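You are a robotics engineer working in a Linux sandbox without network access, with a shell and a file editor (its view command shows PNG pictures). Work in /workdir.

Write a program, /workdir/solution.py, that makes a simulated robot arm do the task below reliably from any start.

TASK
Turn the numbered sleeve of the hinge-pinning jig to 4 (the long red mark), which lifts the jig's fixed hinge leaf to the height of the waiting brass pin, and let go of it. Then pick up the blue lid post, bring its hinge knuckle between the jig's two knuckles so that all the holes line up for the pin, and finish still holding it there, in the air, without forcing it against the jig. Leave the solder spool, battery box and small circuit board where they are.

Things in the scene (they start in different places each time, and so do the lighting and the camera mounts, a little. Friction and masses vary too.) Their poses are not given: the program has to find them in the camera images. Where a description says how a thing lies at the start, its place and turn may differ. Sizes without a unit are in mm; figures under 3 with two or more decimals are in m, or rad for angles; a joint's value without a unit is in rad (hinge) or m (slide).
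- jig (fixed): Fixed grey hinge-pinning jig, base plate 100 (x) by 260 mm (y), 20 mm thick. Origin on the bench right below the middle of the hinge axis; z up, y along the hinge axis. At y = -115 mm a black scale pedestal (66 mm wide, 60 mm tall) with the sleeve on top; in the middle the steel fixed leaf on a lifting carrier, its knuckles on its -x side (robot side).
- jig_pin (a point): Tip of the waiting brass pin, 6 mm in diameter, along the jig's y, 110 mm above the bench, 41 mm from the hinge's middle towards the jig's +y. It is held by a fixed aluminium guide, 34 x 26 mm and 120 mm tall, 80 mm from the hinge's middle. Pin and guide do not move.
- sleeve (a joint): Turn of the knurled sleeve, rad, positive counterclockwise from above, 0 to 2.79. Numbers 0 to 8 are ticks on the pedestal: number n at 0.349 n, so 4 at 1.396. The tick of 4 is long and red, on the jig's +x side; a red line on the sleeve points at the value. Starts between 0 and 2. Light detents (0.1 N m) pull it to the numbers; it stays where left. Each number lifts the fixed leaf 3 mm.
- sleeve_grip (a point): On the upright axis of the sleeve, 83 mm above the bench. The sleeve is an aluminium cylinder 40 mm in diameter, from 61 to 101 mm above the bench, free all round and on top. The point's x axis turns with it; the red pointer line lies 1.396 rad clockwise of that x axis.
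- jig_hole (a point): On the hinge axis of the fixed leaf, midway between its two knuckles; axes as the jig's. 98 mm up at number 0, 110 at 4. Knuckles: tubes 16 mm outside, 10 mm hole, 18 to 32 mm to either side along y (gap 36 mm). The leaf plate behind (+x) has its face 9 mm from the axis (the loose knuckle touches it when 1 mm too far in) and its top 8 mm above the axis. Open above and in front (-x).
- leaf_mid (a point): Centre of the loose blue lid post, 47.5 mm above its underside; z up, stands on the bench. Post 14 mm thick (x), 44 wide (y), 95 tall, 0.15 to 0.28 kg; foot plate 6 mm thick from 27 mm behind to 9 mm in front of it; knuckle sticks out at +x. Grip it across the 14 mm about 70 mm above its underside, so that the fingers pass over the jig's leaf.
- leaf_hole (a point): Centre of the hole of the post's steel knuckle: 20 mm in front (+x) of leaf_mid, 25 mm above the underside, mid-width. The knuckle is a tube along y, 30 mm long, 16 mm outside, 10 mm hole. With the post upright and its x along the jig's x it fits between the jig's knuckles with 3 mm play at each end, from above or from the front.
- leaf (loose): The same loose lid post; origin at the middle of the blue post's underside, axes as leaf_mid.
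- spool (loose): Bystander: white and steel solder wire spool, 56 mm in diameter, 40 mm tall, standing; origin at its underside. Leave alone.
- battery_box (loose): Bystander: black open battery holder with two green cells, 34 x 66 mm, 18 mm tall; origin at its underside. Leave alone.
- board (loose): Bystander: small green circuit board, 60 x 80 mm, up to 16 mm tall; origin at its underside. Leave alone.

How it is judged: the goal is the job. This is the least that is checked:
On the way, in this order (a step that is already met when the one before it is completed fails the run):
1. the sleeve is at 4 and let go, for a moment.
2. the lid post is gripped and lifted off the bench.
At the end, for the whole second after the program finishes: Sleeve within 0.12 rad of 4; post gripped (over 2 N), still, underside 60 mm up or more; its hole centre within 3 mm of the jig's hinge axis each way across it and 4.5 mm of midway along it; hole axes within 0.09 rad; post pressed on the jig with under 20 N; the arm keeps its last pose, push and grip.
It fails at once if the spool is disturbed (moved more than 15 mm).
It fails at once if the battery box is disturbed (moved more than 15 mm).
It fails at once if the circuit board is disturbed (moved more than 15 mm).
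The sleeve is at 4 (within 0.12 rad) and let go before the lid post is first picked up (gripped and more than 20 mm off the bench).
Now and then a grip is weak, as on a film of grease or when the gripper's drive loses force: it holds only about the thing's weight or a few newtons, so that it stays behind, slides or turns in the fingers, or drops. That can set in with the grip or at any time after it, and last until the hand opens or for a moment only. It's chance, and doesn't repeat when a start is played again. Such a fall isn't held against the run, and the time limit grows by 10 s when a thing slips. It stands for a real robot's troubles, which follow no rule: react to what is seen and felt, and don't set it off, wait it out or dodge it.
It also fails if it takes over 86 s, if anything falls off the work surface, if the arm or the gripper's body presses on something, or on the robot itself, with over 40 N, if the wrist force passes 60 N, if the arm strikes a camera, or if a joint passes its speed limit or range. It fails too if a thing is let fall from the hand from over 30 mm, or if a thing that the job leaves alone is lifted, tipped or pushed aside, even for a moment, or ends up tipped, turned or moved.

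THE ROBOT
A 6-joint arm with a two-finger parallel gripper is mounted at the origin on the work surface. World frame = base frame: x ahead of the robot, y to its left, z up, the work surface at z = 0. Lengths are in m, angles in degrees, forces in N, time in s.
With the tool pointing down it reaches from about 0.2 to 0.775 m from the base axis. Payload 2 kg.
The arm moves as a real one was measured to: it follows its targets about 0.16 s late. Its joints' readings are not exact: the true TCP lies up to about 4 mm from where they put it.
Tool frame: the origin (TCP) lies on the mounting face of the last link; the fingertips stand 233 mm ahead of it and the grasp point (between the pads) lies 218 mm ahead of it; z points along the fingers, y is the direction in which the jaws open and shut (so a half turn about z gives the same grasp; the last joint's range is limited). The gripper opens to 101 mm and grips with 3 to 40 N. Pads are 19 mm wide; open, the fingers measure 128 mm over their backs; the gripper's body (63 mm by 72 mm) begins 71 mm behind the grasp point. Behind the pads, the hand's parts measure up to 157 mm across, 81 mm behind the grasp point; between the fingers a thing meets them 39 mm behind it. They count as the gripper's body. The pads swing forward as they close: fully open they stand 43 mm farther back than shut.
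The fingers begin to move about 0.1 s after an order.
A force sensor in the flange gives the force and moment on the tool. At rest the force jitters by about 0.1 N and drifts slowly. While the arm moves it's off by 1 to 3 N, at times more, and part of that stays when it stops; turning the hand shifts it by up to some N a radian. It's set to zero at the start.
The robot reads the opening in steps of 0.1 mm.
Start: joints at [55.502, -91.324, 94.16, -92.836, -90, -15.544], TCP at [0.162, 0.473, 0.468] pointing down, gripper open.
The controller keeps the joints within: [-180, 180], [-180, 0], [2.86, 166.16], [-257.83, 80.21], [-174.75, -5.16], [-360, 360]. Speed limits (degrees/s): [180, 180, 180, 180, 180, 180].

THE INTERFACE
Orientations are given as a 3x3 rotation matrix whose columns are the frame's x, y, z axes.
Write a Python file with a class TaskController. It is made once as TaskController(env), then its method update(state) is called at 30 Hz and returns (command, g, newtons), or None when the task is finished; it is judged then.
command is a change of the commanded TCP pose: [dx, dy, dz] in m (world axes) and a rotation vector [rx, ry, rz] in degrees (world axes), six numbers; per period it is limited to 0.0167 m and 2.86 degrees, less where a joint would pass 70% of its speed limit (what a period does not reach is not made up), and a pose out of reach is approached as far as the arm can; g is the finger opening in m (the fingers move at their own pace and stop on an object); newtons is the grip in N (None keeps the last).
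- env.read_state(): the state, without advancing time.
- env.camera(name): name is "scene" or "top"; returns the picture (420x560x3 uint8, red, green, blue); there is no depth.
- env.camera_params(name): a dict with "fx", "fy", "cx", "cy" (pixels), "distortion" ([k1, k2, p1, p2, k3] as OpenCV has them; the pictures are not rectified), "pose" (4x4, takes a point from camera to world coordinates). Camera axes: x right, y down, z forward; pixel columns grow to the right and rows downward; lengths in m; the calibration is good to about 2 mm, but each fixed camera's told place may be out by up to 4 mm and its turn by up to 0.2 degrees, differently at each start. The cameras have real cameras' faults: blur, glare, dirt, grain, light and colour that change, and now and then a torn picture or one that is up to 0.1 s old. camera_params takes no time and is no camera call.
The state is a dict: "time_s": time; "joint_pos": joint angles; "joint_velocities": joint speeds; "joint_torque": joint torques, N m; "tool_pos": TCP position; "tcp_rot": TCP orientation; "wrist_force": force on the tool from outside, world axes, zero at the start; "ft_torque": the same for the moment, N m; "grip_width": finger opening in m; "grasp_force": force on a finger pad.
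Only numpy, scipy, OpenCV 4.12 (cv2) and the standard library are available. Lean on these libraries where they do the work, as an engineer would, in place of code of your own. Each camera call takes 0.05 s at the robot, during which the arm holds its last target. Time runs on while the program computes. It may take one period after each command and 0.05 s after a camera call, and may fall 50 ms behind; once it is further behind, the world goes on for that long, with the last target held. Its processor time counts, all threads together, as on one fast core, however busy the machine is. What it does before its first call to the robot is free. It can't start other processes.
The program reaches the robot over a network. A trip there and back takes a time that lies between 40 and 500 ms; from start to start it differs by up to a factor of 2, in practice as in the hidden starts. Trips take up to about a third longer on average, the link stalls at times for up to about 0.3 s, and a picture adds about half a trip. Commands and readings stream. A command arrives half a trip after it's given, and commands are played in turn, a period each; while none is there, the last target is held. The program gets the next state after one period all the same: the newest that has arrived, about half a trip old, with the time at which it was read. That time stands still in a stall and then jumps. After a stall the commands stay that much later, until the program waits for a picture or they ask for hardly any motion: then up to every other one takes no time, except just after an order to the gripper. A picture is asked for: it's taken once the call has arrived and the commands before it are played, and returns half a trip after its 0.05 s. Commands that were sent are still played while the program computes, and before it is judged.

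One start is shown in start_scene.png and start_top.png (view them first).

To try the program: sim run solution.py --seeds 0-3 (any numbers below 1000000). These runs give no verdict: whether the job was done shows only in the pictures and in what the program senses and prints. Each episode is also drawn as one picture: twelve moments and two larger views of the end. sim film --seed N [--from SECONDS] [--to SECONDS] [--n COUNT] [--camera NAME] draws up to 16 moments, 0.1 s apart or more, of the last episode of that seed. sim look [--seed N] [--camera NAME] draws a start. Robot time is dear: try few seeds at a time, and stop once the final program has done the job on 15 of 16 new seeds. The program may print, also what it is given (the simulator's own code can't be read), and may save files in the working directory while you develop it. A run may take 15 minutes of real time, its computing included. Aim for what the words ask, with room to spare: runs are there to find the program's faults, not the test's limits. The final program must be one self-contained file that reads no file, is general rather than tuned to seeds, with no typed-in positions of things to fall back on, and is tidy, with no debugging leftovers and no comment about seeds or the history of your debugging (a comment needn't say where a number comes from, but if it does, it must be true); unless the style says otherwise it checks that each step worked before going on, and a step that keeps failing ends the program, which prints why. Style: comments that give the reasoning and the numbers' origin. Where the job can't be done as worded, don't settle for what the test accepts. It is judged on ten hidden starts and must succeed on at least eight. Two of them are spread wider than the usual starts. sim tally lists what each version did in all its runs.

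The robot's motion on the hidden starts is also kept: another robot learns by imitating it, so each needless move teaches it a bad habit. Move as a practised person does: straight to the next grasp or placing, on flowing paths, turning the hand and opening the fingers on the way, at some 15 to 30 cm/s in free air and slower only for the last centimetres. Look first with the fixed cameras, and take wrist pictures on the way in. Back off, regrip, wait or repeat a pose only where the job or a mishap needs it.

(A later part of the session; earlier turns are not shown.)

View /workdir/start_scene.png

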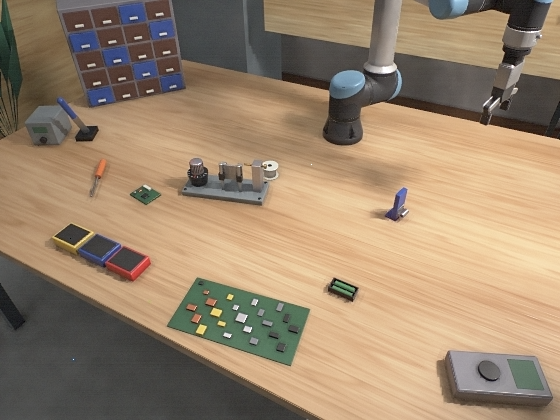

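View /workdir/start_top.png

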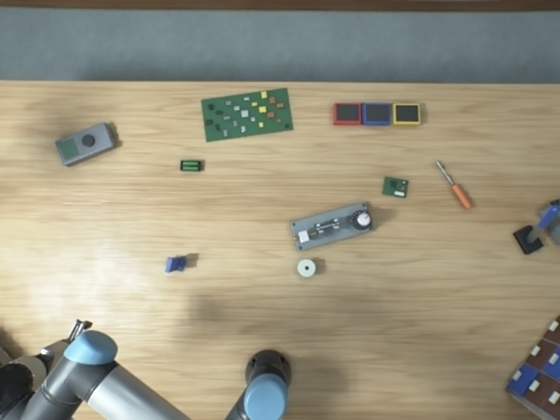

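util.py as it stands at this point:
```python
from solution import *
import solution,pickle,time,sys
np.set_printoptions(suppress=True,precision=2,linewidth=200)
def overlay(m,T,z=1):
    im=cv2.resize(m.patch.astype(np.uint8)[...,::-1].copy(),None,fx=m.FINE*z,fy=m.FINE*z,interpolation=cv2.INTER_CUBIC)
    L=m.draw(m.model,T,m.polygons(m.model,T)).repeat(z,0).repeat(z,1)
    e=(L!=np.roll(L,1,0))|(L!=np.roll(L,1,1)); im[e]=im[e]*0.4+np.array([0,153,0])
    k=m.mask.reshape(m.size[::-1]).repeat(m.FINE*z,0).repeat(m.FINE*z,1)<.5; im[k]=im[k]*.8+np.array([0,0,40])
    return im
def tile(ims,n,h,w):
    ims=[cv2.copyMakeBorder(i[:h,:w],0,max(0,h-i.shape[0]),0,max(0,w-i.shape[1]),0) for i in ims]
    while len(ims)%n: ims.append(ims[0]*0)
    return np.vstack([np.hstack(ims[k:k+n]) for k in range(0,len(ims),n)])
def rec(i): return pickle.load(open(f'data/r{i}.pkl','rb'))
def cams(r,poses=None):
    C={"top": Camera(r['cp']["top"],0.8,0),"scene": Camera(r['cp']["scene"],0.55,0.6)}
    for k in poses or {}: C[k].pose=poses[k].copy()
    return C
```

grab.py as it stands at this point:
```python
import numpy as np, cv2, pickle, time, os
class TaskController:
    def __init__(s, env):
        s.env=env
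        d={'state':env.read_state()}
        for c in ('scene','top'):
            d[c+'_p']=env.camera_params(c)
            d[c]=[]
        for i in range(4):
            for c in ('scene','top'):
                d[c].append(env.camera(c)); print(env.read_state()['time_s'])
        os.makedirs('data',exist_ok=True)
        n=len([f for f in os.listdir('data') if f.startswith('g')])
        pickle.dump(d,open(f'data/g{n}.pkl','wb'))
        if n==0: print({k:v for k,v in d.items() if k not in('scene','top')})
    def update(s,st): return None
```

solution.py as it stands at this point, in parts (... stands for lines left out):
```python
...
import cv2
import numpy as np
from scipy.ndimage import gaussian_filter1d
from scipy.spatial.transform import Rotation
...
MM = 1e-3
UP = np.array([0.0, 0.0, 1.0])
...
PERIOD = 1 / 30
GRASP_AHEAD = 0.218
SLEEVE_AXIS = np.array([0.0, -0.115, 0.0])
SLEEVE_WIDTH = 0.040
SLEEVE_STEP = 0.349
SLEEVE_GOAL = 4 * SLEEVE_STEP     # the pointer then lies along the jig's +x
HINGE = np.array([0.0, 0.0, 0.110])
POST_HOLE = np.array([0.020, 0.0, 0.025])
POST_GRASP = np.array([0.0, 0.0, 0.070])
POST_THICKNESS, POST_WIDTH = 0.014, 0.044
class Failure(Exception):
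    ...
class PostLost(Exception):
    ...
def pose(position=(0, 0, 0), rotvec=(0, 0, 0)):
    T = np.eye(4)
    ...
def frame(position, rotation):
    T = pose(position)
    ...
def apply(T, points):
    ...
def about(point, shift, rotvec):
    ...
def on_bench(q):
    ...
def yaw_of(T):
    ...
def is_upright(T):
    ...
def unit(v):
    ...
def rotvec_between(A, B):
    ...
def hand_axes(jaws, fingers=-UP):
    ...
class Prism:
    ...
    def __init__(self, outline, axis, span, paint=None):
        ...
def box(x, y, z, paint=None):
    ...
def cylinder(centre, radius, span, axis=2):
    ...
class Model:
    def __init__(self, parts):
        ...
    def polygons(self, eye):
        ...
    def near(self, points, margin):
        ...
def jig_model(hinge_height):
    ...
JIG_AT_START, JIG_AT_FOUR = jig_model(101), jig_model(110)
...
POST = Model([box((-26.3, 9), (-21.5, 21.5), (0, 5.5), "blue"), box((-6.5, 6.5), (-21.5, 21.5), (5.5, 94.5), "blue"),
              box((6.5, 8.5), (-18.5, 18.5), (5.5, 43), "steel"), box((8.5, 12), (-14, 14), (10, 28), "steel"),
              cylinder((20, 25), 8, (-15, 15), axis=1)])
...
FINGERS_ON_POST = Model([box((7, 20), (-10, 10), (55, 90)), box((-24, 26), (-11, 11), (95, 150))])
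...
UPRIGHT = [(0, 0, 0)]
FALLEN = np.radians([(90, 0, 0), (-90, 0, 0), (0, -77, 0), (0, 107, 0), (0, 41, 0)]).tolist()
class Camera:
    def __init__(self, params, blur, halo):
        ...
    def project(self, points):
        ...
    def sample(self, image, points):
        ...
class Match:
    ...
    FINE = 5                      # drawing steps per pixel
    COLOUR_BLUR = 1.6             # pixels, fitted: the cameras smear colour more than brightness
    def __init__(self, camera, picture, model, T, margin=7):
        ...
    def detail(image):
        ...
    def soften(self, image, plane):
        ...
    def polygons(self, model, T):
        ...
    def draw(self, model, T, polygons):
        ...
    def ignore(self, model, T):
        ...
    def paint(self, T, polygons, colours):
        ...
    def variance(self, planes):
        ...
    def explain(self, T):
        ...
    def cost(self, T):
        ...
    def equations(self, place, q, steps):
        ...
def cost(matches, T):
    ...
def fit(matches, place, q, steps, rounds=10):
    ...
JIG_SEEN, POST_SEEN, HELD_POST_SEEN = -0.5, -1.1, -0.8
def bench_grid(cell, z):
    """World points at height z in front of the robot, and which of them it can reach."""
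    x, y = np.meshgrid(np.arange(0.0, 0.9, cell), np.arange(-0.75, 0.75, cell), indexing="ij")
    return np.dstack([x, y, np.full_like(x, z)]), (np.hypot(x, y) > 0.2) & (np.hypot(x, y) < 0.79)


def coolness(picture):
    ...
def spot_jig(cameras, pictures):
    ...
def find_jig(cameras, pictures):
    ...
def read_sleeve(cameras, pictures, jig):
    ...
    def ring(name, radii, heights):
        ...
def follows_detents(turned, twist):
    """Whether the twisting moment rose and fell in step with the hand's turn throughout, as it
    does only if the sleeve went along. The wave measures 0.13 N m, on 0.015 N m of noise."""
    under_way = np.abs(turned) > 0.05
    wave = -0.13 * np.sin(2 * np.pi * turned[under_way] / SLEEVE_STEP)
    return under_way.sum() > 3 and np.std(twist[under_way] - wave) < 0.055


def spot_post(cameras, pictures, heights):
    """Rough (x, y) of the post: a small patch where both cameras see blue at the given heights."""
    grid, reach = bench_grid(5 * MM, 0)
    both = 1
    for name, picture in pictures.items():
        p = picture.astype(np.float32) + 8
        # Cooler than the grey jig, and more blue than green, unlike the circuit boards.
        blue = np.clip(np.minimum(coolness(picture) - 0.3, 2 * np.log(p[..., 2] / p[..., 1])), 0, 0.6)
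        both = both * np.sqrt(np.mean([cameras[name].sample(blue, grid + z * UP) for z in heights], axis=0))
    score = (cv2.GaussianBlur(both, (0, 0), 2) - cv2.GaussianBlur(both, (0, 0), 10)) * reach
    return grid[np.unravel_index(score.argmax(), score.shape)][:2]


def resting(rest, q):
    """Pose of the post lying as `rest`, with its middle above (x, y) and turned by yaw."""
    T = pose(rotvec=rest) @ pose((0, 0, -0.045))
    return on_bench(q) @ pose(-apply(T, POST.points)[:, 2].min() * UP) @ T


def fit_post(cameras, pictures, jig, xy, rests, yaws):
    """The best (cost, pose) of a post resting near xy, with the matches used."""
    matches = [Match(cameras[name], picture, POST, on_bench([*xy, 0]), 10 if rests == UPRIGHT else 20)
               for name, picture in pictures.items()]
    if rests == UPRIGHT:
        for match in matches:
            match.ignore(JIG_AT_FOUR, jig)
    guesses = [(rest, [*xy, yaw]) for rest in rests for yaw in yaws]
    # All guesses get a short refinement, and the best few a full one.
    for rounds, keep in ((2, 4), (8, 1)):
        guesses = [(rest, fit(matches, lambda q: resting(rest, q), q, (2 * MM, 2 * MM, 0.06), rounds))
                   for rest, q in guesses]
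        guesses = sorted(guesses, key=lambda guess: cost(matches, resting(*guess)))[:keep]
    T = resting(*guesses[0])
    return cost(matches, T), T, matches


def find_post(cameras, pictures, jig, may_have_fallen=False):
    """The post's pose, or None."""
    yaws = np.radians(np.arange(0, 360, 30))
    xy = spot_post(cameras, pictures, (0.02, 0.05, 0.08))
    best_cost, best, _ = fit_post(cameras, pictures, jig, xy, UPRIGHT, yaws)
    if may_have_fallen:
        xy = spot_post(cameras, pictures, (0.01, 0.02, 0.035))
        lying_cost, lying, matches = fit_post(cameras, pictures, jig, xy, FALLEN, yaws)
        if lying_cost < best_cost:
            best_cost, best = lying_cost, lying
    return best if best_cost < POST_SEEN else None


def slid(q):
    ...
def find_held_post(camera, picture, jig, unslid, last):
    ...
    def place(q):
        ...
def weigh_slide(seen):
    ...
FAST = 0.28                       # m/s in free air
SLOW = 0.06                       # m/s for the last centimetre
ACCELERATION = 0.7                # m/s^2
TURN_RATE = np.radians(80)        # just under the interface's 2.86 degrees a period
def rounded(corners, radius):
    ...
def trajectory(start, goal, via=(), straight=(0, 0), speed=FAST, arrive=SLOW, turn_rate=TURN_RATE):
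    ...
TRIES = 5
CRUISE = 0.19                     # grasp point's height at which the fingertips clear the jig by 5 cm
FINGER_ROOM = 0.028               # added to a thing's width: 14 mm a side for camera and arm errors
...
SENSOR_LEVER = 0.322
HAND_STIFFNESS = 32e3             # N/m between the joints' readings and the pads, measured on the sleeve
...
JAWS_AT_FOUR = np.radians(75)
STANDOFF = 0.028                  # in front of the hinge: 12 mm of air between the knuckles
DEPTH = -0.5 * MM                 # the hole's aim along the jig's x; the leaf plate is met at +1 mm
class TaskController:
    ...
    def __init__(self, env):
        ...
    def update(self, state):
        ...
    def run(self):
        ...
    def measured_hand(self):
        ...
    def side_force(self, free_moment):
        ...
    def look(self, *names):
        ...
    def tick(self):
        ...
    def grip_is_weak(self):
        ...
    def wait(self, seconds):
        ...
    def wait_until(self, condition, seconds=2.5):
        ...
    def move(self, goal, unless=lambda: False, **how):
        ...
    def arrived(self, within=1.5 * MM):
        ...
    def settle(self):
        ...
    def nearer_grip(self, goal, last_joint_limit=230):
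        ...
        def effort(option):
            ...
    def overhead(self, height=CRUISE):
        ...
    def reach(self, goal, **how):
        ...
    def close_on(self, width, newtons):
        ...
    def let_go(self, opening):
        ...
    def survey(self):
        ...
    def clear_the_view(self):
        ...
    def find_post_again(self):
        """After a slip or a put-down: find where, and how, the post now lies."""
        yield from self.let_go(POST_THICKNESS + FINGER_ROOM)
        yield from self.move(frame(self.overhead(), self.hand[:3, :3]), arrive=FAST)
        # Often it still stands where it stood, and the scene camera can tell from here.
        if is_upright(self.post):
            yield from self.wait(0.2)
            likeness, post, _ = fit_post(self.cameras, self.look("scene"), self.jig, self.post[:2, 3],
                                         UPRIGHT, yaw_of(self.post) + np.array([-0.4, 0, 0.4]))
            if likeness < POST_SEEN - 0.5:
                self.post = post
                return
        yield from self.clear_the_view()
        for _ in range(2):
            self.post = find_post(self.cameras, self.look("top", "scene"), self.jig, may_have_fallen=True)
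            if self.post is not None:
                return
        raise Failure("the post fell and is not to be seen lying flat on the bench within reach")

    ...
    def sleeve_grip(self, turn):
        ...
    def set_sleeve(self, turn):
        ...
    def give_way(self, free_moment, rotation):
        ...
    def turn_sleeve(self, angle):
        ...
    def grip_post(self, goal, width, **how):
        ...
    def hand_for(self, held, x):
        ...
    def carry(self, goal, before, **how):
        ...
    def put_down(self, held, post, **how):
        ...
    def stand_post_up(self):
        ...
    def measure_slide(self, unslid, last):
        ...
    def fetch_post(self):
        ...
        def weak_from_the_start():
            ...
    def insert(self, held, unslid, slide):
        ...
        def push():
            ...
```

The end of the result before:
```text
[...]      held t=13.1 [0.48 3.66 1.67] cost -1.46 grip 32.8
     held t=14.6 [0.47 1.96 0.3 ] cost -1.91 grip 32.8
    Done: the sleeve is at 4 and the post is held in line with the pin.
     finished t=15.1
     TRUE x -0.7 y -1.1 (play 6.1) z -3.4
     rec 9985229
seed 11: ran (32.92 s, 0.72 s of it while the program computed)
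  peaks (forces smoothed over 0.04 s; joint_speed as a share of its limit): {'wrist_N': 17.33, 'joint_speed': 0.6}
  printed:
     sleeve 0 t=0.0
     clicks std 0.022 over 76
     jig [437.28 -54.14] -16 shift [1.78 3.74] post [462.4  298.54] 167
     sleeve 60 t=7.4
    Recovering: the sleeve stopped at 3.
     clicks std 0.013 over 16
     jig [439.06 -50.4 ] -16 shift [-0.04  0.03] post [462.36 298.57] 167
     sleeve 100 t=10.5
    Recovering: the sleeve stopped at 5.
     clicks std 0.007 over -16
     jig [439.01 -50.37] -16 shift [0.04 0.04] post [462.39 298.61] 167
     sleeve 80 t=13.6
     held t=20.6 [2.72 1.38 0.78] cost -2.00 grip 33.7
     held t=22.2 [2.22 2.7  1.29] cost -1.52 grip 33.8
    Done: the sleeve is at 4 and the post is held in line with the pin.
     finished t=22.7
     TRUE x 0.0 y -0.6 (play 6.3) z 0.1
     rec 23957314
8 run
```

```bash
cd /workdir; cat > h5.py <<'E'
from util import *
r=rec(34431000);t,P,jig,cp=r['pics'][1];C=cams(r,cp)
xy=spot_post(C,P,(.02,.05,.08));c,T,ms=fit_post(C,P,jig,xy,UPRIGHT,np.radians(np.arange(0,360,30)));print(xy,c,[m.cost(T) for m in ms])
ims=[P['scene'][...,::-1],P['top'][...,::-1],tile([overlay(m,T) for m in ms],2,420,280)]
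r=rec(23957314)
for k in(1,2,3):
    t,p,jig,cp=r['pics'][k];C=cams(r,cp);u,v=C['scene'].project(apply(jig,[0,-.115,.08])).astype(int)
    im=cv2.resize(p['scene'][v-21:v+21,u-22:u+34,::-1],None,fx=10,fy=10,interpolation=cv2.INTER_CUBIC)
    for z in(.07,.1):
        a=(C['scene'].project(apply(jig,[.0205,-.115,z]))-[u-22,v-21]+.5)*10;cv2.circle(im,a.astype(int),2,(0,255,0),-1)
    ims.append(im)
cv2.imwrite('pics/o.png',tile(ims,3,420,560))
ims=[]
for i in (9985229,26810236,23477263,63405435):
    r=rec(i);pic,jig,uns,last,q,cp=r['held'][0];cam=cams(r,{'scene':cp})['scene']
    m=Match(cam,pic,JIG_AT_FOUR,jig@pose((-.03,0,.04)),22)
    im=overlay(m,jig,1);m.model=POST;im2=overlay(m,uns@slid(q*[1,0,0]),1);ims.append(np.where((im2[...,1]>im[...,1])[...,None],im2,im))
cv2.imwrite('pics/o2.png',cv2.resize(tile(ims,2,560,660),None,fx=1.4,fy=1.4))
E
python3 h5.py
```

View /workdir/pics/o.png

View /workdir/pics/o2.png

```text
[ 0.   -0.75] -0.22434529811470094 [np.float64(-0.19326078853231507), np.float64(-0.25542980769708684)]
```

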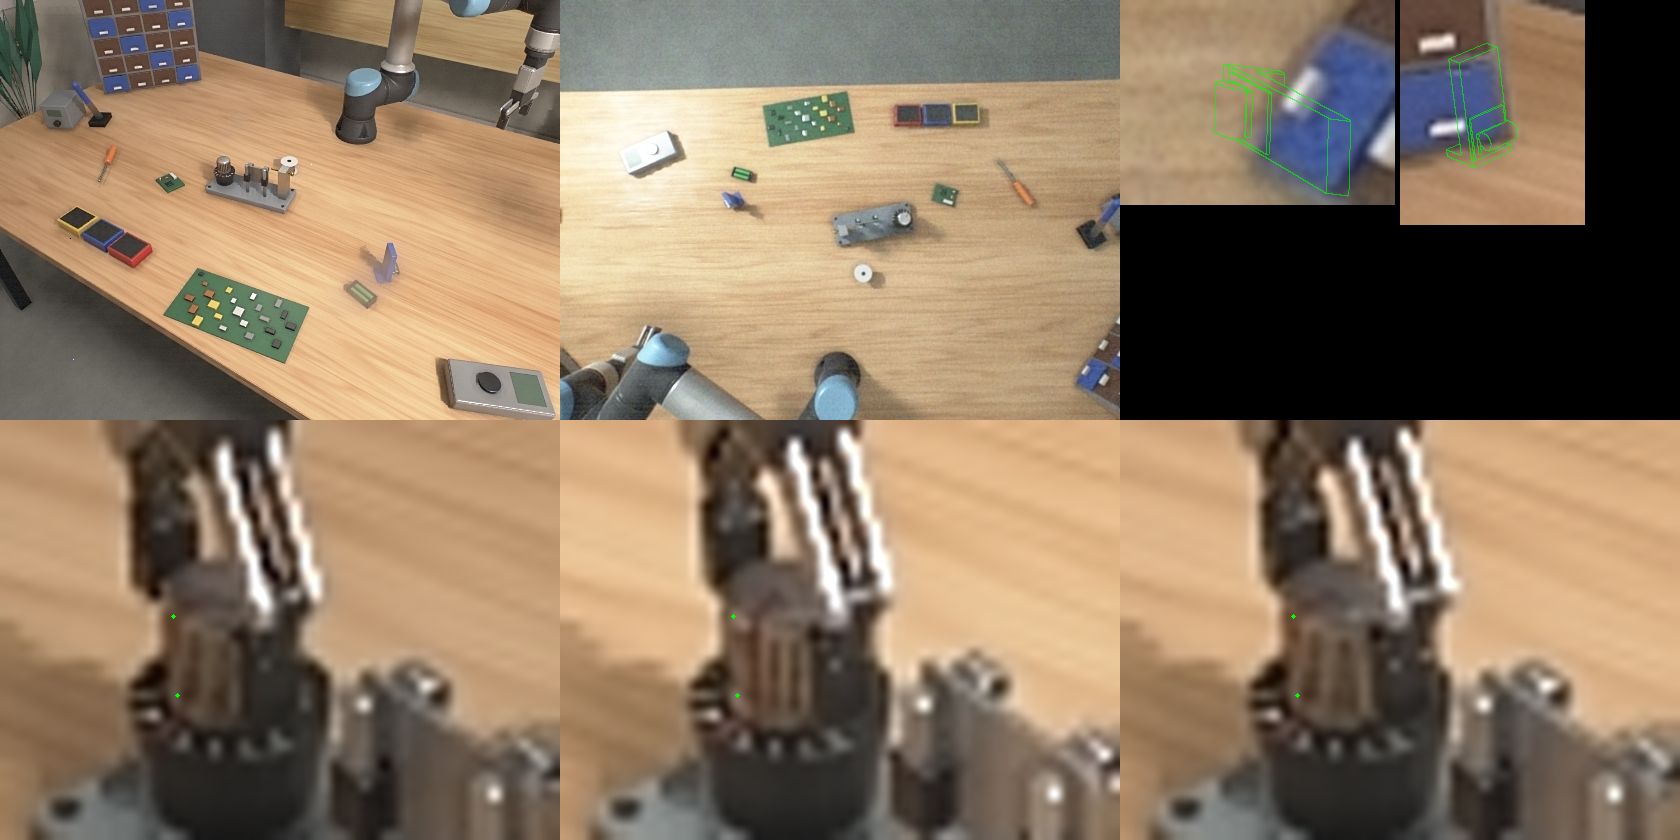

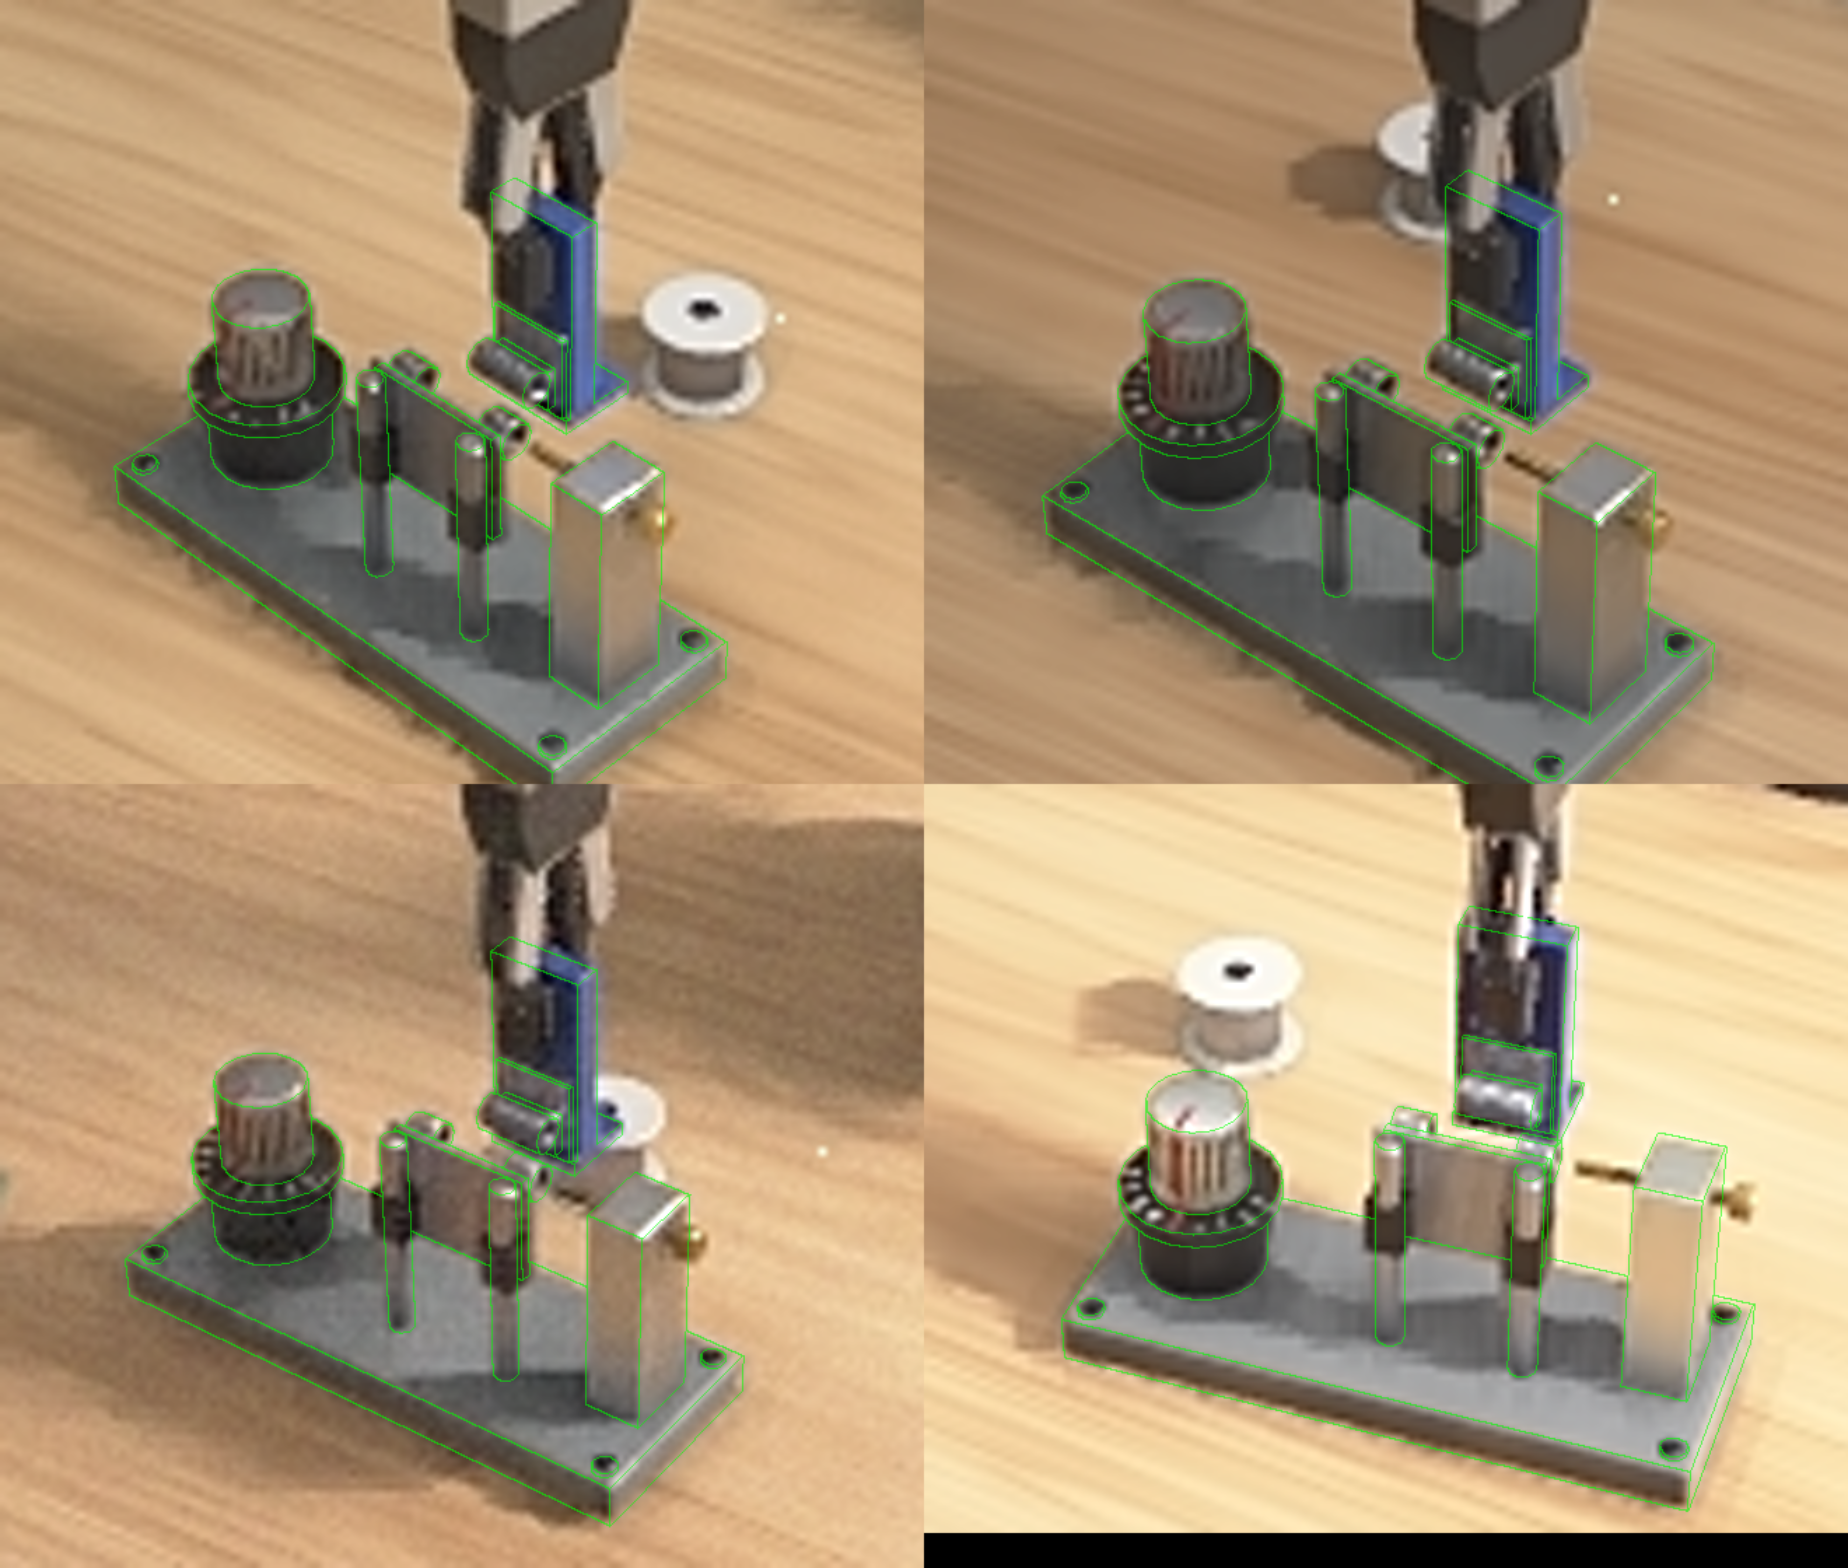

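```bash
cd /workdir; cat > truth.py <<'E'
from util import *
import glob
OLD={1:(.4,1.2,-.3),2:(-.2,1.1,2.7),0:(-.8,.3,-2.8),3:(-.1,.2,-1.6)}
def cases():
    out=[]
    for f in sorted(glob.glob('data/r*.pkl')):
        i=int(f[6:-4]);r=rec(i);tr=OLD.get(i) or r.get('true')
        if tr is None or not r['held'] or np.isnan(tr).any():continue
        pic,jig,uns,last,q,cp=r['held'][-1]
        # true pose of post relative to unslid, using the last picture's hand pose
        hole=apply(jig,HINGE+np.array(tr)*MM);d=apply(np.linalg.inv(uns),hole)-POST_HOLE
        first=r['held'][-3 if i in(1,2) else -2]
        out.append(dict(i=i,r=r,d=d,jig=jig,cam=cams(r,{'scene':cp})['scene'],views=[(first[0],first[2]),(pic,uns)]))
    return out
E
cat > h6.py <<'E'
from truth import *
R={}
for c in cases():
    cam,jig=c['cam'],c['jig'];pic,uns=c['views'][0]
    T=uns@pose(c['d']);ax=cam.pose[:3,:3]
    def shift(m,T): return fit([m],lambda q:pose(ax[:,0]*q[0]-ax[:,1]*q[1])@T,[0,0],(.0012,.0012),12)*1e3
    def only(m,parts,T):
        M=Model(parts);k=m.draw(M,T,m.polygons(M,T))[2::5,2::5]>0;m.mask*=cv2.dilate(k.astype('f'),np.ones((5,5))).ravel()
    row={}
    for nm,p in(('jig',None),('screws',JIG_AT_FOUR.parts[1:5]),('sleeve',JIG_AT_FOUR.parts[5:8]),('guide',JIG_AT_FOUR.parts[8:9]),('leaf',JIG_AT_FOUR.parts[11:])):
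        m=Match(cam,pic,JIG_AT_FOUR,jig);m.ignore(POST,T);m.ignore(FINGERS_ON_POST,T)
        if p:only(m,p,jig)
        row[nm]=shift(m,jig)
    for nm,p in(('post',None),('top',[box((-7,7),(-22,22),(75,95))]),('foot',POST.parts[:1]),('knuckle',POST.parts[4:])):
        m=Match(cam,pic,POST,T);m.ignore(FINGERS_ON_POST,uns);m.ignore(JIG_AT_FOUR,jig)
        if p:only(m,p,T)
        row[nm]=shift(m,T)
    e=apply(np.linalg.inv(jig),cam.pose[:3,3])
    print(c['i'],'az',round(np.degrees(np.arctan2(e[1],e[0]))),'d',c['d']*1e3,*[f'{k}{v.round(1)}' for k,v in row.items()])
    for k,v in row.items():R.setdefault(k,[]).append(v)
for k,v in R.items():print(k,np.mean(v,0),np.std(v,0))
E
OPENBLAS_NUM_THREADS=1 python3 h6.py
```

```text
0 az 49 d [-0.3  -1.43  0.24] jig[ 0.1 -0.1] screws[-0.6 -0. ] sleeve[ 0.5 -0.9] guide[ 1.2 -0.9] leaf[-0.4 -0.1] post[-0.8  2.2] top[-0.6  1.4] foot[-0.4  2.3] knuckle[0.4 2.5]
1 az 53 d [0.9  3.84 0.58] jig[-0.2 -0.4] screws[0.2 0. ] sleeve[-0.3 -0.2] guide[ 1.4 -0.7] leaf[-0.4 -0.6] post[0.7 1.2] top[0.6 1.5] foot[0.8 1.4] knuckle[1.1 1. ]
2 az 17 d [ 0.3  -1.91 -0.6 ] jig[-0.1 -0. ] screws[ 0.6 -0. ] sleeve[ 0.5 -1.4] guide[-1.3 -1.5] leaf[-0.4 -1.6] post[-0.7  0.9] top[-0.7 -1.4] foot[-0.3  0.9] knuckle[-0.7  0.6]
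23477263 az 37 d [-0.04  0.87  0.09] jig[-0.1 -0.5] screws[-1.2 -0.2] sleeve[ 0.2 -0.4] guide[ 0.5 -0.1] leaf[ 0.2 -0.7] post[0.3 1.6] top[-0.2  0.8] foot[1.3 2.1] knuckle[0.6 1.8]
23957314 az 48 d [0.51 2.74 0.56] jig[-0. -0.] screws[-0.3 -0.7] sleeve[-0.3 -1.1] guide[ 1.3 -1.7] leaf[ 0.1 -1.1] post[0.5 0.6] top[0.5 1. ] foot[0.6 0.7] knuckle[0.8 1.4]
26810236 az 40 d [-0.21  0.02  0.11] jig[0. 0.] screws[-0.2  0.1] sleeve[0.2 0.3] guide[0.6 0.1] leaf[ 0.8 -0.1] post[-0.   2.1] top[-0.6  1.3] foot[0.6 2.2] knuckle[0.8 2.9]
3 az 34 d [ 0.4  -0.29  0.  ] jig[-0.1  0.3] screws[-0.5 -0.1] sleeve[-0.3 -0.3] guide[0.2 0. ] leaf[ 0.6 -0.5] post[-0.2  1.3] top[-0.3  0.6] foot[0.4 1.8] knuckle[0.7 2.4]
42967238 az 33 d [-0.32  2.77  0.24] jig[-0.3 -0.1] screws[-0.4 -0.5] sleeve[-1.1 -0.6] guide[ 0.  -0.8] leaf[0.3 2.3] post[0.1 1.2] top[-0.1  0.1] foot[0.1 0.8] knuckle[-1.4  3.7]
60278259 az 47 d [ 0.34 -1.91  0.67] jig[-0.1 -0. ] screws[-0.2  0.2] sleeve[-0.3 -0.1] guide[ 1.6 -0.3] leaf[-0.1 -0.2] post[0.5 1.3] top[0.4 1.1] foot[0.6 1.3] knuckle[0.9 2.1]
63405435 az 17 d [0.17 0.32 0.53] jig[ 0.2 -0.8] screws[-0.2 -0.9] sleeve[ 0.  -1.1] guide[ 0.3 -1.8] leaf[ 1.  -2.2] post[0.5 0.5] top[ 0.3 -2.2] foot[0.9 0.2] knuckle[1.1 0.6]
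9985229 az 46 d [-0.16  0.77 -0.8 ] jig[ 0. -0.] screws[-0.6  0.1] sleeve[ 0.3 -0.4] guide[1.1 0.1] leaf[0.1 0.2] post[0.  2.8] top[-0.5  1.7] foot[0.8 3.1] knuckle[1.  2.7]
jig [-0.05 -0.15] [0.12 0.28]
screws [-0.3  -0.18] [0.43 0.34]
sleeve [-0.06 -0.56] [0.44 0.49]
guide [ 0.62 -0.7 ] [0.8  0.69]
leaf [ 0.16 -0.41] [0.45 1.09]
post [0.08 1.43] [0.46 0.67]
top [-0.1   0.53] [0.45 1.2 ]
foot [0.48 1.51] [0.5  0.82]
knuckle [0.48 1.96] [0.77 0.96]
```

```bash
cd /workdir; cat > h7.py <<'E'
from truth import *
CS=cases()
for nm,F in(('cur',FINGERS_ON_POST),('wide',Model([box((7,20),(-11,11),(55,90)),box((-24,26),(-14,14),(92,150)),box((-20,-7),(-11,11),(80,95))]))):
  A=[]
  for c in CS:
    cam,jig=c['cam'],c['jig'];out=[]
    (p1,u1),(p2,u2)=c['views']
    for pic,uns,J in((p1,u1,jig),(p1,u1,u1@np.linalg.inv(u2)@jig),(p2,u2,jig)):
        m=Match(cam,pic,POST,uns,8);m.ignore(F,uns);m.ignore(JIG_AT_FOUR,jig);m.ignore(JIG_AT_FOUR,J)
        q=fit([m],lambda q:uns@slid(q),[c['d'][1],0,0],(.0012,.0015,.03),14)
        out.append(np.r_[(apply(slid(q),POST_HOLE)-POST_HOLE-c['d'])[1:]*1e3,q[2]*57.3])
    A.append(np.r_[out[0],out[2]-out[0],out[2]-out[1]])
  print(nm);print(np.array(A));print(np.mean(A,0));print(np.std(A,0))
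E
cat > h8.py <<'E'
from truth import *
g=dict(bx0=12,bx1=28,by=7.5,b0=-42,b1=-22,ly=32,lx=13,l0=-42)
def mk(h,g):
    G=type('G',(),g);P=JIG_AT_FOUR.parts[:9]
    for y in(-27.5,27.5):
        P=P+[cylinder((20,y),5.5,(20,h+G.b0)),box((G.lx,G.bx1),(y-G.by,y+G.by),(h+G.b0,h+G.b1),'k'),cylinder((20,y),5.5,(h+G.b1,119))]
    return Model(P+[box((9,G.lx),(-G.ly,G.ly),(h+G.l0,h+8))]+[cylinder((0,h),8,s,axis=1) for s in((-32,-18),(18,32))])
S=[]
for f in sorted(glob.glob('data/r*.pkl')):
    i=int(f[6:-4]);r=rec(i)
    if len(r['pics'])<3 or not r['held']:continue
    t,p,jig,cp=r['pics'][1];C=cams(r,cp);p0=r['pics'][0][1]
    n0=read_sleeve(C,p0,jig)/SLEEVE_STEP
    for pic,h in((p0['scene'],98+3*n0),(p['scene'],110)):
        m=Match(C['scene'],pic,Model([box((-8,28),(-35,35),(55,120))]),jig,4);m.ignore(Model(JIG_AT_FOUR.parts[5:8]),jig);S.append((m,jig,h,i))
def tot(g):
    c=0
    for m,jig,h,i in S:m.model=mk(h,g);c+=m.cost(jig)
    return c/len(S)
c0=tot(g)
for it in range(2):
    for k in g:
        if k=='bx0':continue
        for s in(1,-1):
            while (c:=tot({**g,k:g[k]+s}))<c0-1e-4:c0=c;g[k]+=s
print(c0,g)
E=[]
for m,jig,h,i in S:
    hs=np.arange(95,117,.5);cs=[]
    for x in hs:m.model=mk(x,g);cs.append(m.cost(jig))
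    E.append(hs[np.argmin(cs)]-h);m.model=mk(h,g)
print(np.reshape(E,(-1,2)).T,np.std(E))
cv2.imwrite('pics/o.png',tile([overlay(m,j,2) for m,j,h,i in S[:12]],4,420,420))
E
export OPENBLAS_NUM_THREADS=1; python3 h7.py; python3 h8.py
```

```text
cur
[[-0.44  2.74  0.76 -0.44 -0.02 -0.72 -0.07  0.51 -0.08]
 [ 0.26  1.17  0.62 -2.26 -1.31 -1.72 -2.02 -1.18 -1.32]
 [-0.88  0.82 -0.32 -0.19 -1.99 -0.16 -0.43 -0.07 -0.59]
 [ 0.84  2.81  1.51  0.41 -0.68  0.12  0.26 -1.6  -0.2 ]
 [ 0.58  0.73  0.79 -0.02  1.45  0.83  0.    1.99  0.88]
 [ 0.45  3.3   1.17 -0.05 -0.95 -0.44  0.31 -0.01  0.25]
 [-0.17  1.4   0.5   0.23 -1.01 -0.08  0.48 -0.18  0.34]
 [ 0.18  1.66  0.27 -0.41 -1.3   0.13 -0.34 -0.77  0.25]
 [ 0.04  1.68 -0.5   0.19 -0.47  0.58  0.23 -0.15  0.59]
 [ 0.19 -0.1  -0.27  0.17 -2.16  0.63  0.41  0.44  0.87]
 [ 0.97  4.48  1.65 -1.05 -1.71 -1.37 -0.61 -1.62 -0.86]]
[ 0.18  1.88  0.56 -0.31 -0.92 -0.2  -0.16 -0.24  0.01]
[0.52 1.26 0.69 0.73 0.97 0.77 0.68 1.   0.67]
wide
[[-0.47  2.47  0.87 -0.73  0.2  -1.58 -0.31  0.62 -0.72]
 [ 0.37  1.26  0.63 -2.41 -1.48 -1.79 -1.97 -0.86 -0.98]
 [-0.74  1.36 -0.   -0.1  -2.09 -0.09 -0.39  0.03 -0.41]
 [ 0.99  3.05  1.55  0.49 -0.45  0.33  0.47 -1.23  0.05]
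 [ 0.58  0.82  0.78  0.05  1.54  1.1   0.04  1.93  1.04]
 [ 0.64  3.41  1.09 -0.21 -0.94 -0.33  0.27  0.05  0.44]
 [-0.06  1.79  0.74  0.1  -1.42 -0.33  0.48 -0.31  0.36]
 [ 0.13  1.94  0.35 -0.35 -1.51  0.08 -0.44 -1.1   0.03]
 [ 0.1   1.65 -0.5   0.33 -0.69  1.08  0.43 -0.53  1.  ]
 [ 0.14  1.15  0.27  0.06 -3.17  0.12  0.32  0.74  0.75]
 [ 1.31  4.61  2.14 -1.39 -1.75 -2.03 -0.67 -1.57 -0.93]]
[ 0.27  2.14  0.72 -0.38 -1.07 -0.31 -0.16 -0.2   0.06]
[0.57 1.09 0.69 0.81 1.18 1.02 0.69 0.98 0.7 ]
-1.3718941852410302 {'bx0': 12, 'bx1': 25, 'by': 7.5, 'b0': -41, 'b1': -17, 'ly': 36, 'lx': 13, 'l0': -43}
[[ 0.  -0.5 -2.   1.5 -0.5  0.5  0.5  0.   0.  -2.   1. ]
 [ 0.   0.  -1.5  0.  -1.   0.5  0.5  0.   0.  -2.   1. ]] 0.9599414582701307
```

```bash
cd /workdir; cat > grab.py <<'E'
import pickle
class TaskController:
    def __init__(s, env):
        d={'cp':{c:env.camera_params(c) for c in('top','scene')},'P':{c:env.camera(c) for c in('top','scene')}}
        pickle.dump(d,open('data/s%d.pkl'%(int(d['cp']['top']['pose'][0,3]*1e7)%100000),'wb'))
    def update(s,st): return None
E
sim run grab.py --seeds 100-131 | tail -1
python3 - <<'E'
s=open('solution.py').read()
def rep(a,b):
    global s
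    assert s.count(a)==1,a
    s=s.replace(a,b)
def between(a,b,new):
    global s
    i=s.index(a);j=s.index(b,i) if b else len(s)
    s=s[:i]+new+s[j:]
between('def spot_post','def resting','''def spot_post(cameras, pictures, heights):
    """The likeliest few (x, y) for the post: small patches where the cameras see blue at the given heights."""
    grid, reach = bench_grid(5 * MM, 0)
    both = 1
    for name, picture in pictures.items():
        p = picture.astype(np.float32) + 8
        cool = coolness(picture)
        # Cooler than wood, and more so in blue than in green, unlike the circuit boards.
        blue = np.clip(np.minimum(cool, 0.15 + 2 * np.log(p[..., 2] / p[..., 1])), 0, 0.8) * (cool > 0.1)
        seen = np.mean([cameras[name].sample(blue, grid + z * UP) for z in heights], axis=0)
        both = both * np.sqrt(seen + 0.05)                 # a smudged lens must not veto the other one
    score = (cv2.GaussianBlur(both, (0, 0), 2) - cv2.GaussianBlur(both, (0, 0), 10)) * reach
    peaks = score == cv2.dilate(score, np.ones((15, 15)))
    return grid[peaks][np.argsort(-score[peaks])[:3], :2]


''')
rep("(np.hypot(x, y) < 0.79)","(np.hypot(x, y) < 0.775)")
rep('''    T = resting(*guesses[0])
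    return cost(matches, T), T, matches''','''    T = resting(*guesses[0])
    return cost(matches, T), T''')
rep(", with the matches used.",".")
rep("likeness, post, _ =","likeness, post =")
between('''    xy = spot_post(cameras, pictures, (0.02''','def slid','''    searches = [(UPRIGHT, spot_post(cameras, pictures, (0.02, 0.05, 0.08)))]
    if may_have_fallen:
        searches.append((FALLEN, spot_post(cameras, pictures, (0.01, 0.02, 0.035))))
    for rank in range(3):
        likeness, post = min((fit_post(cameras, pictures, jig, spots[rank], rests, yaws) for rests, spots in searches),
                             key=lambda result: result[0])
        if likeness < POST_SEEN:
            return post
    return None


''')
open('solution.py','w').write(s)
E
cat > p1.py <<'E'
from util import *
import glob,multiprocessing as mp
def clues(C,P,jig):
    turns=np.radians(np.arange(-20.,340.));o=np.c_[np.cos(turns-SLEEVE_GOAL),np.sin(turns-SLEEVE_GOAL),0*turns]
    def ring(name,radii,heights):
        line=np.array([SLEEVE_AXIS+MM*(r*o+z*UP) for r,z in np.broadcast(radii,heights)])
        b,cr,cb=C[name].sample(cv2.cvtColor(P[name].astype('f'),cv2.COLOR_RGB2YCrCb),apply(jig,line)).mean(0).T
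        red=gaussian_filter1d(cr+.7*cb,5,mode='wrap');return b/b.mean(),red-np.median(red)
    b,rt=ring('top',np.linspace(7,16,7),101);d=gaussian_filter1d(b,11,order=2,mode='wrap')*121/.05
    rs=ring('scene',np.linspace(7,16,7),101)[1]/12
    f=o@unit(apply(np.linalg.inv(jig),C['scene'].pose[:3,3])*(1,1,0));sd=ring('scene',20.5,np.linspace(72,96,9))[1]/8*np.clip(4*f-.6,0,1)
    return [(int(x[:200].argmax()-20),round(float(x[:200].max()),1)) for x in(d,rt/5,rs,sd,d+rt/5+rs+sd)]
def load(f):
    d=pickle.load(open(f,'rb'))
    return cams(d),(d['P'] if 'P' in d else d['pics'][0][1])
def one(f):
    C,P=load(f);t=time.process_time();F=find_jig(C,P)
    if F is None:return f+' NOJIG'
    jc=[Match(C[n],P[n],JIG_AT_START,on_bench(F[n])).cost(on_bench(F[n])) for n in C]
    jig=on_bench((.65,.65,.5)*F['top']+(.35,.35,.5)*F['scene'])
    for n in C:C[n].pose[:2,3]+=jig[:2,3]-F[n][:2]
    sp=spot_post(C,P,(.02,.05,.08));T=find_post(C,P,jig);t=time.process_time()-t
    if T is None:return f+' NOPOST'
    pc=[Match(C[n],P[n],POST,T,10).cost(T) for n in C]
    return f"{f[5:12]} jig{F['top']*[1e3,1e3,57.3]//1} d{((F['scene']-F['top'])*[1e3,1e3,57.3]).round(1)} {np.array(jc)} post{T[:2,3]*1e3//1} rank{np.linalg.norm(sp-T[:2,3],axis=1).argmin()} {np.array(pc)} {t:.1f}s {clues(C,P,jig)}"
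if __name__=='__main__':
    for l in mp.Pool(4).map(one,sorted(glob.glob('data/s*.pkl')+glob.glob('data/r*.pkl'))):print(l)
    r=rec(63405435);L=[l[3] for l in r['log'] if l[3]['grasp_force']>1 and l[3]['grip_width']>.03 and l[3]['time_s']<9]
    print([(round(np.degrees(np.arctan2(s['tcp_rot'][1,1],s['tcp_rot'][0,1]))),int(s['ft_torque'][2]*1e3),int(s['grasp_force'])) for s in L])
E
OPENBLAS_NUM_THREADS=1 python3 p1.py
```

```text
32 run
r0.pkl jig[ 449. -146.  -15.] d[-0.1  6.6  0.1] [-0.86 -1.11] post[501. 290.] rank0 [-0.85 -2.64] 1.6s [(15, 1.2), (14, 0.5), (9, 0.3), (60, 0.0), (15, 1.9)]
r1.pkl jig[613. -43. -18.] d[-10.4  -3.    0.2] [-1.13 -0.89] post[501. 407.] rank0 [-1.22 -2.17] 1.7s [(39, 1.3), (38, 0.5), (24, 0.3), (63, 0.1), (38, 2.0)]
r2.pkl jig[665.  33.  15.] d[ 6.4 -3.3  0.3] [-0.78 -0.9 ] post[481. 261.] rank0 [-1.41 -2.91] 1.4s [(15, 0.6), (13, 0.6), (21, 0.9), (31, 0.6), (22, 2.3)]
r234772 jig[470. -85.  -5.] d[4.9 1.3 0.1] [-1.18 -0.88] post[503. 196.] rank0 [-1.33 -1.9 ] 1.1s [(38, 1.2), (44, 0.3), (30, 0.4), (51, 0.3), (39, 1.9)]
r239573 jig[436. -54. -17.] d[ 2.5 -2.7  0. ] [-1.2  -1.11] post[460. 294.] rank0 [-1.49 -2.64] 1.2s [(2, 0.8), (-12, 0.4), (-4, 0.3), (99, 0.0), (1, 1.4)]
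r268102 jig[566.  11. -10.] d[-0.9  3.3 -0.2] [-1.31 -1.13] post[511. 319.] rank0 [-1.5  -1.63] 1.5s [(17, 1.0), (22, 0.7), (5, 0.4), (53, 0.1), (17, 2.0)]
r3.pkl jig[ 576. -117.    2.] d[2.3 2.7 0.1] [-1.34 -1.08] post[466. 332.] rank0 [-1.18 -2.17] 1.1s [(1, 0.9), (1, 0.4), (-11, 0.4), (45, 0.0), (0, 1.7)]
r344310 jig[ 487. -106.    9.] d[-5.   2.   0.4] [-1.15 -1.11] post[581. 335.] rank0 [-1.21 -1.11] 1.1s [(26, 0.8), (18, 0.6), (29, 0.3), (39, 0.3), (27, 1.8)]
r429672 jig[460.  51.  -8.] d[-0.4 -3.1  0.6] [-0.93 -0.89] post[399. 365.] rank0 [-1.63 -1.99] 1.2s [(-4, 1.2), (3, 0.5), (2, 0.5), (107, 0.2), (-4, 2.2)]
r602782 jig[517. -38. -15.] d[ 0.7 -0.9  0.6] [-1.07 -0.91] post[462. 417.] rank0 [-1.05 -2.11] 1.2s [(15, 1.1), (26, 0.4), (12, 0.5), (97, 0.1), (15, 2.0)]
r634054 jig[532.  52.   9.] d[3.3 1.6 0.5] [-1.27 -0.7 ] post[446. 242.] rank0 [-1.39 -1.18] 1.1s [(34, 1.1), (47, 0.4), (34, 0.5), (48, 0.5), (36, 2.4)]
r998522 jig[547. -47. -13.] d[4.  5.  0.1] [-1.36 -0.95] post[396. 243.] rank0 [-1.32 -1.98] 1.2s [(21, 1.1), (21, 0.4), (12, 0.5), (149, 0.0), (20, 1.9)]
s1135.p jig[628.  65.   0.] d[12.8  6.4 -0.2] [-1.27 -0.54] post[553. 248.] rank0 [-1.33 -1.25] 1.6s [(16, 0.7), (17, 0.6), (5, 0.6), (106, 0.4), (13, 1.6)]
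s11637. jig[531.  49.  -6.] d[-5.7  1.6  0.1] [-1.33 -1.14] post[460. 365.] rank0 [-1.05 -1.94] 1.2s [(11, 1.2), (10, 0.5), (-3, 0.6), (48, 0.2), (10, 2.2)]
s11688. jig[670. -78. -11.] d[-2.6 -3.4 -0.1] [-0.74 -1.  ] post[396. 315.] rank0 [-1.33 -2.06] 1.2s [(1, 0.6), (8, 0.2), (-7, 0.7), (100, 0.0), (0, 1.5)]
s1268.p jig[523.  23. -17.] d[ 1.7 -6.3  0.1] [-1.08 -0.85] post[368. 309.] rank0 [-1.35 -2.01] 1.4s [(-3, 1.1), (-3, 0.4), (-9, 0.6), (60, 0.2), (-3, 2.1)]
s1322.p jig[590. -46.  16.] d[ 0.4  7.9 -0. ] [-1.36 -1.4 ] post[429. 295.] rank0 [-1.37 -1.93] 1.2s [(3, 0.9), (1, 0.8), (-14, 0.6), (28, 0.0), (2, 2.1)]
s13681. jig[ 606. -137.  -16.] d[-1.4  4.7 -0.1] [-1.12 -0.83] post[468. 275.] rank0 [-1.31 -2.22] 1.1s [(43, 1.1), (46, 0.4), (33, 0.4), (69, 0.1), (43, 1.8)]
s21368. jig[ 465. -108.   13.] d[ 5.1 -3.8 -0.1] [-0.9  -1.05] post[406. 432.] rank0 [-1.22 -1.77] 1.6s [(35, 0.9), (39, 0.4), (41, 0.3), (34, 0.3), (35, 1.9)]
s21954. jig[ 501. -142.   -2.] d[-0.3 -0.1  0.8] [-1.1  -1.48] post[482. 238.] rank0 [-1.29 -2.25] 1.3s [(42, 0.9), (40, 0.3), (32, 0.6), (52, 0.5), (44, 2.1)]
s25515. jig[536. -77.  -4.] d[ 2.6  6.9 -0.2] [-1.27 -0.64] post[384. 341.] rank0 [-1.24 -1.58] 1.2s [(1, 1.6), (0, 0.4), (-19, 0.5), (51, 0.1), (1, 2.3)]
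s25546. jig[ 593. -170.    5.] d[0.3 5.9 0.3] [-1.2  -1.14] post[419. 399.] rank0 [-1.15 -2.37] 1.4s [(33, 0.7), (30, 0.4), (35, 0.4), (54, 0.1), (33, 1.5)]
s28905. jig[640.  14.   7.] d[1.  7.9 0.1] [-0.93 -1.09] post[497. 141.] rank0 [-1.28 -2.55] 1.2s [(19, 0.9), (24, 0.3), (19, 0.5), (40, 0.1), (19, 1.8)]
s30300. jig[521. -30.  15.] d[ 2.1  0.1 -0.2] [-1.03 -1.07] post[372. 218.] rank0 [-1.53 -2.43] 1.1s [(20, 0.8), (21, 0.6), (13, 0.6), (30, 0.1), (20, 2.0)]
s35001. jig[533. -20.  -7.] d[-3.1 -2.2  0.2] [-1.36 -1.19] post[386. 226.] rank0 [-1.19 -1.72] 1.2s [(27, 1.1), (41, 0.4), (25, 0.4), (113, 0.0), (27, 1.9)]
s4074.p jig[525. -50.   3.] d[3.  1.  0.4] [-1.35 -1.06] post[520. 425.] rank0 [-1.28 -2.08] 1.1s [(17, 0.9), (16, 0.5), (8, 0.3), (70, 0.0), (17, 1.7)]
s48061. jig[ 582. -177.    3.] d[-4.5 -0.7  0.2] [-1.24 -1.18] post[574. 282.] rank0 [-1.1  -1.32] 1.0s [(16, 1.0), (17, 0.4), (18, 0.5), (45, 0.0), (16, 1.9)]
s51101. jig[652. -15.   8.] d[-7.3  6.2  0.1] [-1.25 -1.43] post[455. 205.] rank0 [-1.16 -1.77] 1.2s [(123, 0.9), (20, 0.4), (19, 0.5), (38, 0.1), (20, 1.6)]
s55918. jig[483. -88.  12.] d[  0.6 -10.9   0.1] [-1.1  -1.09] post[317. 282.] rank0 [-1.13 -2.23] 1.4s [(35, 1.0), (41, 0.5), (38, 0.6), (36, 0.5), (36, 2.5)]
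s56561. jig[ 537. -139.   14.] d[-5.  -2.7  0.1] [-0.9  -1.07] post[562. 261.] rank0 [-0.94 -2.38] 1.3s [(15, 0.5), (13, 0.4), (13, 0.4), (37, 0.1), (15, 1.3)]
s58209. jig[478.  -2.  -4.] d[-4.  -2.7  0.1] [-1.35 -0.89] post[366. 244.] rank0 [-1.46 -1.9 ] 1.2s [(35, 1.1), (41, 0.8), (32, 0.6), (46, 0.3), (37, 2.6)]
s61343. jig[661. -25. -12.] d[ 2.6 -2.3  0. ] [-1.05 -0.94] post[398. 375.] rank0 [-1.19 -2.14] 1.1s [(3, 0.9), (4, 0.4), (-11, 0.7), (62, 0.1), (2, 1.9)]
s72053. jig[ 646. -146.    5.] d[-0.4  2.1 -0. ] [-1.24 -1.07] post[515. 306.] rank0 [-1.38 -2.27] 1.1s [(18, 1.0), (14, 0.4), (26, 0.2), (132, 0.1), (18, 1.6)]
s75506. jig[665. -89.  10.] d[ 3.5 -5.   0.1] [-1.07 -1.28] post[316. 313.] rank0 [-1.25 -2.6 ] 1.3s [(-1, 0.9), (-9, 0.3), (-13, 0.4), (43, 0.0), (-1, 1.7)]
s84476. jig[ 584. -141.    7.] d[5.8 5.7 0. ] [-1.23 -0.95] post[520. 170.] rank0 [-1.48 -2.43] 1.2s [(18, 1.1), (8, 0.3), (15, 0.2), (44, 0.1), (18, 1.6)]
s85015. jig[626.  62. -13.] d[ 6.3  0.7 -0.1] [-1.06 -0.89] post[509. 227.] rank0 [-1.39 -2.28] 1.4s [(19, 1.1), (11, 0.3), (9, 0.4), (94, 0.0), (18, 1.8)]
s85173. jig[ 457. -129.    2.] d[3.4 9.4 0.1] [-1.22 -1.21] post[551. 304.] rank0 [-1.51 -1.97] 1.1s [(16, 1.2), (12, 0.3), (13, 0.5), (41, 0.0), (16, 1.9)]
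s87393. jig[628.  40. -13.] d[10.3  5.3  0.2] [-1.33 -0.99] post[501. 391.] rank0 [-1.25 -1.65] 1.5s [(-1, 0.7), (5, 0.5), (-5, 0.7), (49, 0.0), (-1, 1.8)]
s93276. jig[461. -25. -11.] d[7.2 4.4 0. ] [-1.29 -0.93] post[554. 249.] rank0 [-1.13 -1.8 ] 1.2s [(37, 1.2), (42, 0.5), (29, 0.6), (53, 0.2), (37, 2.3)]
s94383. jig[603.  -2.  -1.] d[-10.  -11.    0.5] [-1.44 -1.48] post[498. 291.] rank0 [-1.2  -2.23] 1.3s [(16, 0.8), (18, 0.8), (7, 0.7), (45, 0.1), (16, 2.4)]
s95755. jig[627. -43.  -6.] d[ 1.6 10.6 -0. ] [-1.37 -1.28] post[388. 328.] rank0 [-1.39 -1.67] 1.3s [(19, 1.0), (23, 0.5), (13, 0.5), (132, 0.1), (18, 2.0)]
s97208. jig[616. -24. -10.] d[ 2.  -1.4  0.3] [-1.36 -0.61] post[432. 334.] rank0 [-1.12 -1.53] 1.3s [(19, 0.7), (21, 0.8), (13, 0.3), (138, 0.3), (19, 1.8)]
data/s9772.pkl NOJIG
s99232. jig[ 645. -115.   -6.] d[ 1.1 -3.3  0.2] [-1.19 -0.88] post[340. 357.] rank0 [-0.98 -2.43] 1.1s [(20, 1.2), (19, 0.3), (30, 0.3), (56, 0.0), (20, 1.8)]
[(45, 90, 3), (45, 157, 10), (45, 147, 10), (45, 156, 10), (45, 167, 10), (45, 168, 10), (45, 157, 10), (45, 157, 10), (45, 158, 10), (45, 165, 10), (45, 167, 10), (45, 160, 10), (45, 152, 10), (45, 151, 10), (45, 156, 25), (45, 142, 25), (45, 128, 25), (45, 133, 25), (45, 94, 25), (45, 80, 25), (45, 54, 25), (45, 58, 25), (46, 31, 25), (46, 14, 25), (47, -30, 25), (48, -47, 25), (49, -91, 25), (50, -129, 25), (52, -170, 25), (54, -169, 25), (54, -152, 25), (56, -106, 25), (58, -27, 25), (61, 53, 25), (63, 47, 25), (65, -7, 25), (67, -50, 25), (69, -143, 25), (71, -189, 25), (72, -181, 25), (75, -153, 25), (76, -108, 25), (78, -16, 25), (79, 18, 25), (80, 50, 25), (82, 85, 25), (82, 86, 25), (83, 91, 25), (84, 78, 25), (84, 73, 25), (84, 69, 25), (85, 73, 25), (85, 71, 25), (85, 70, 25)]
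```

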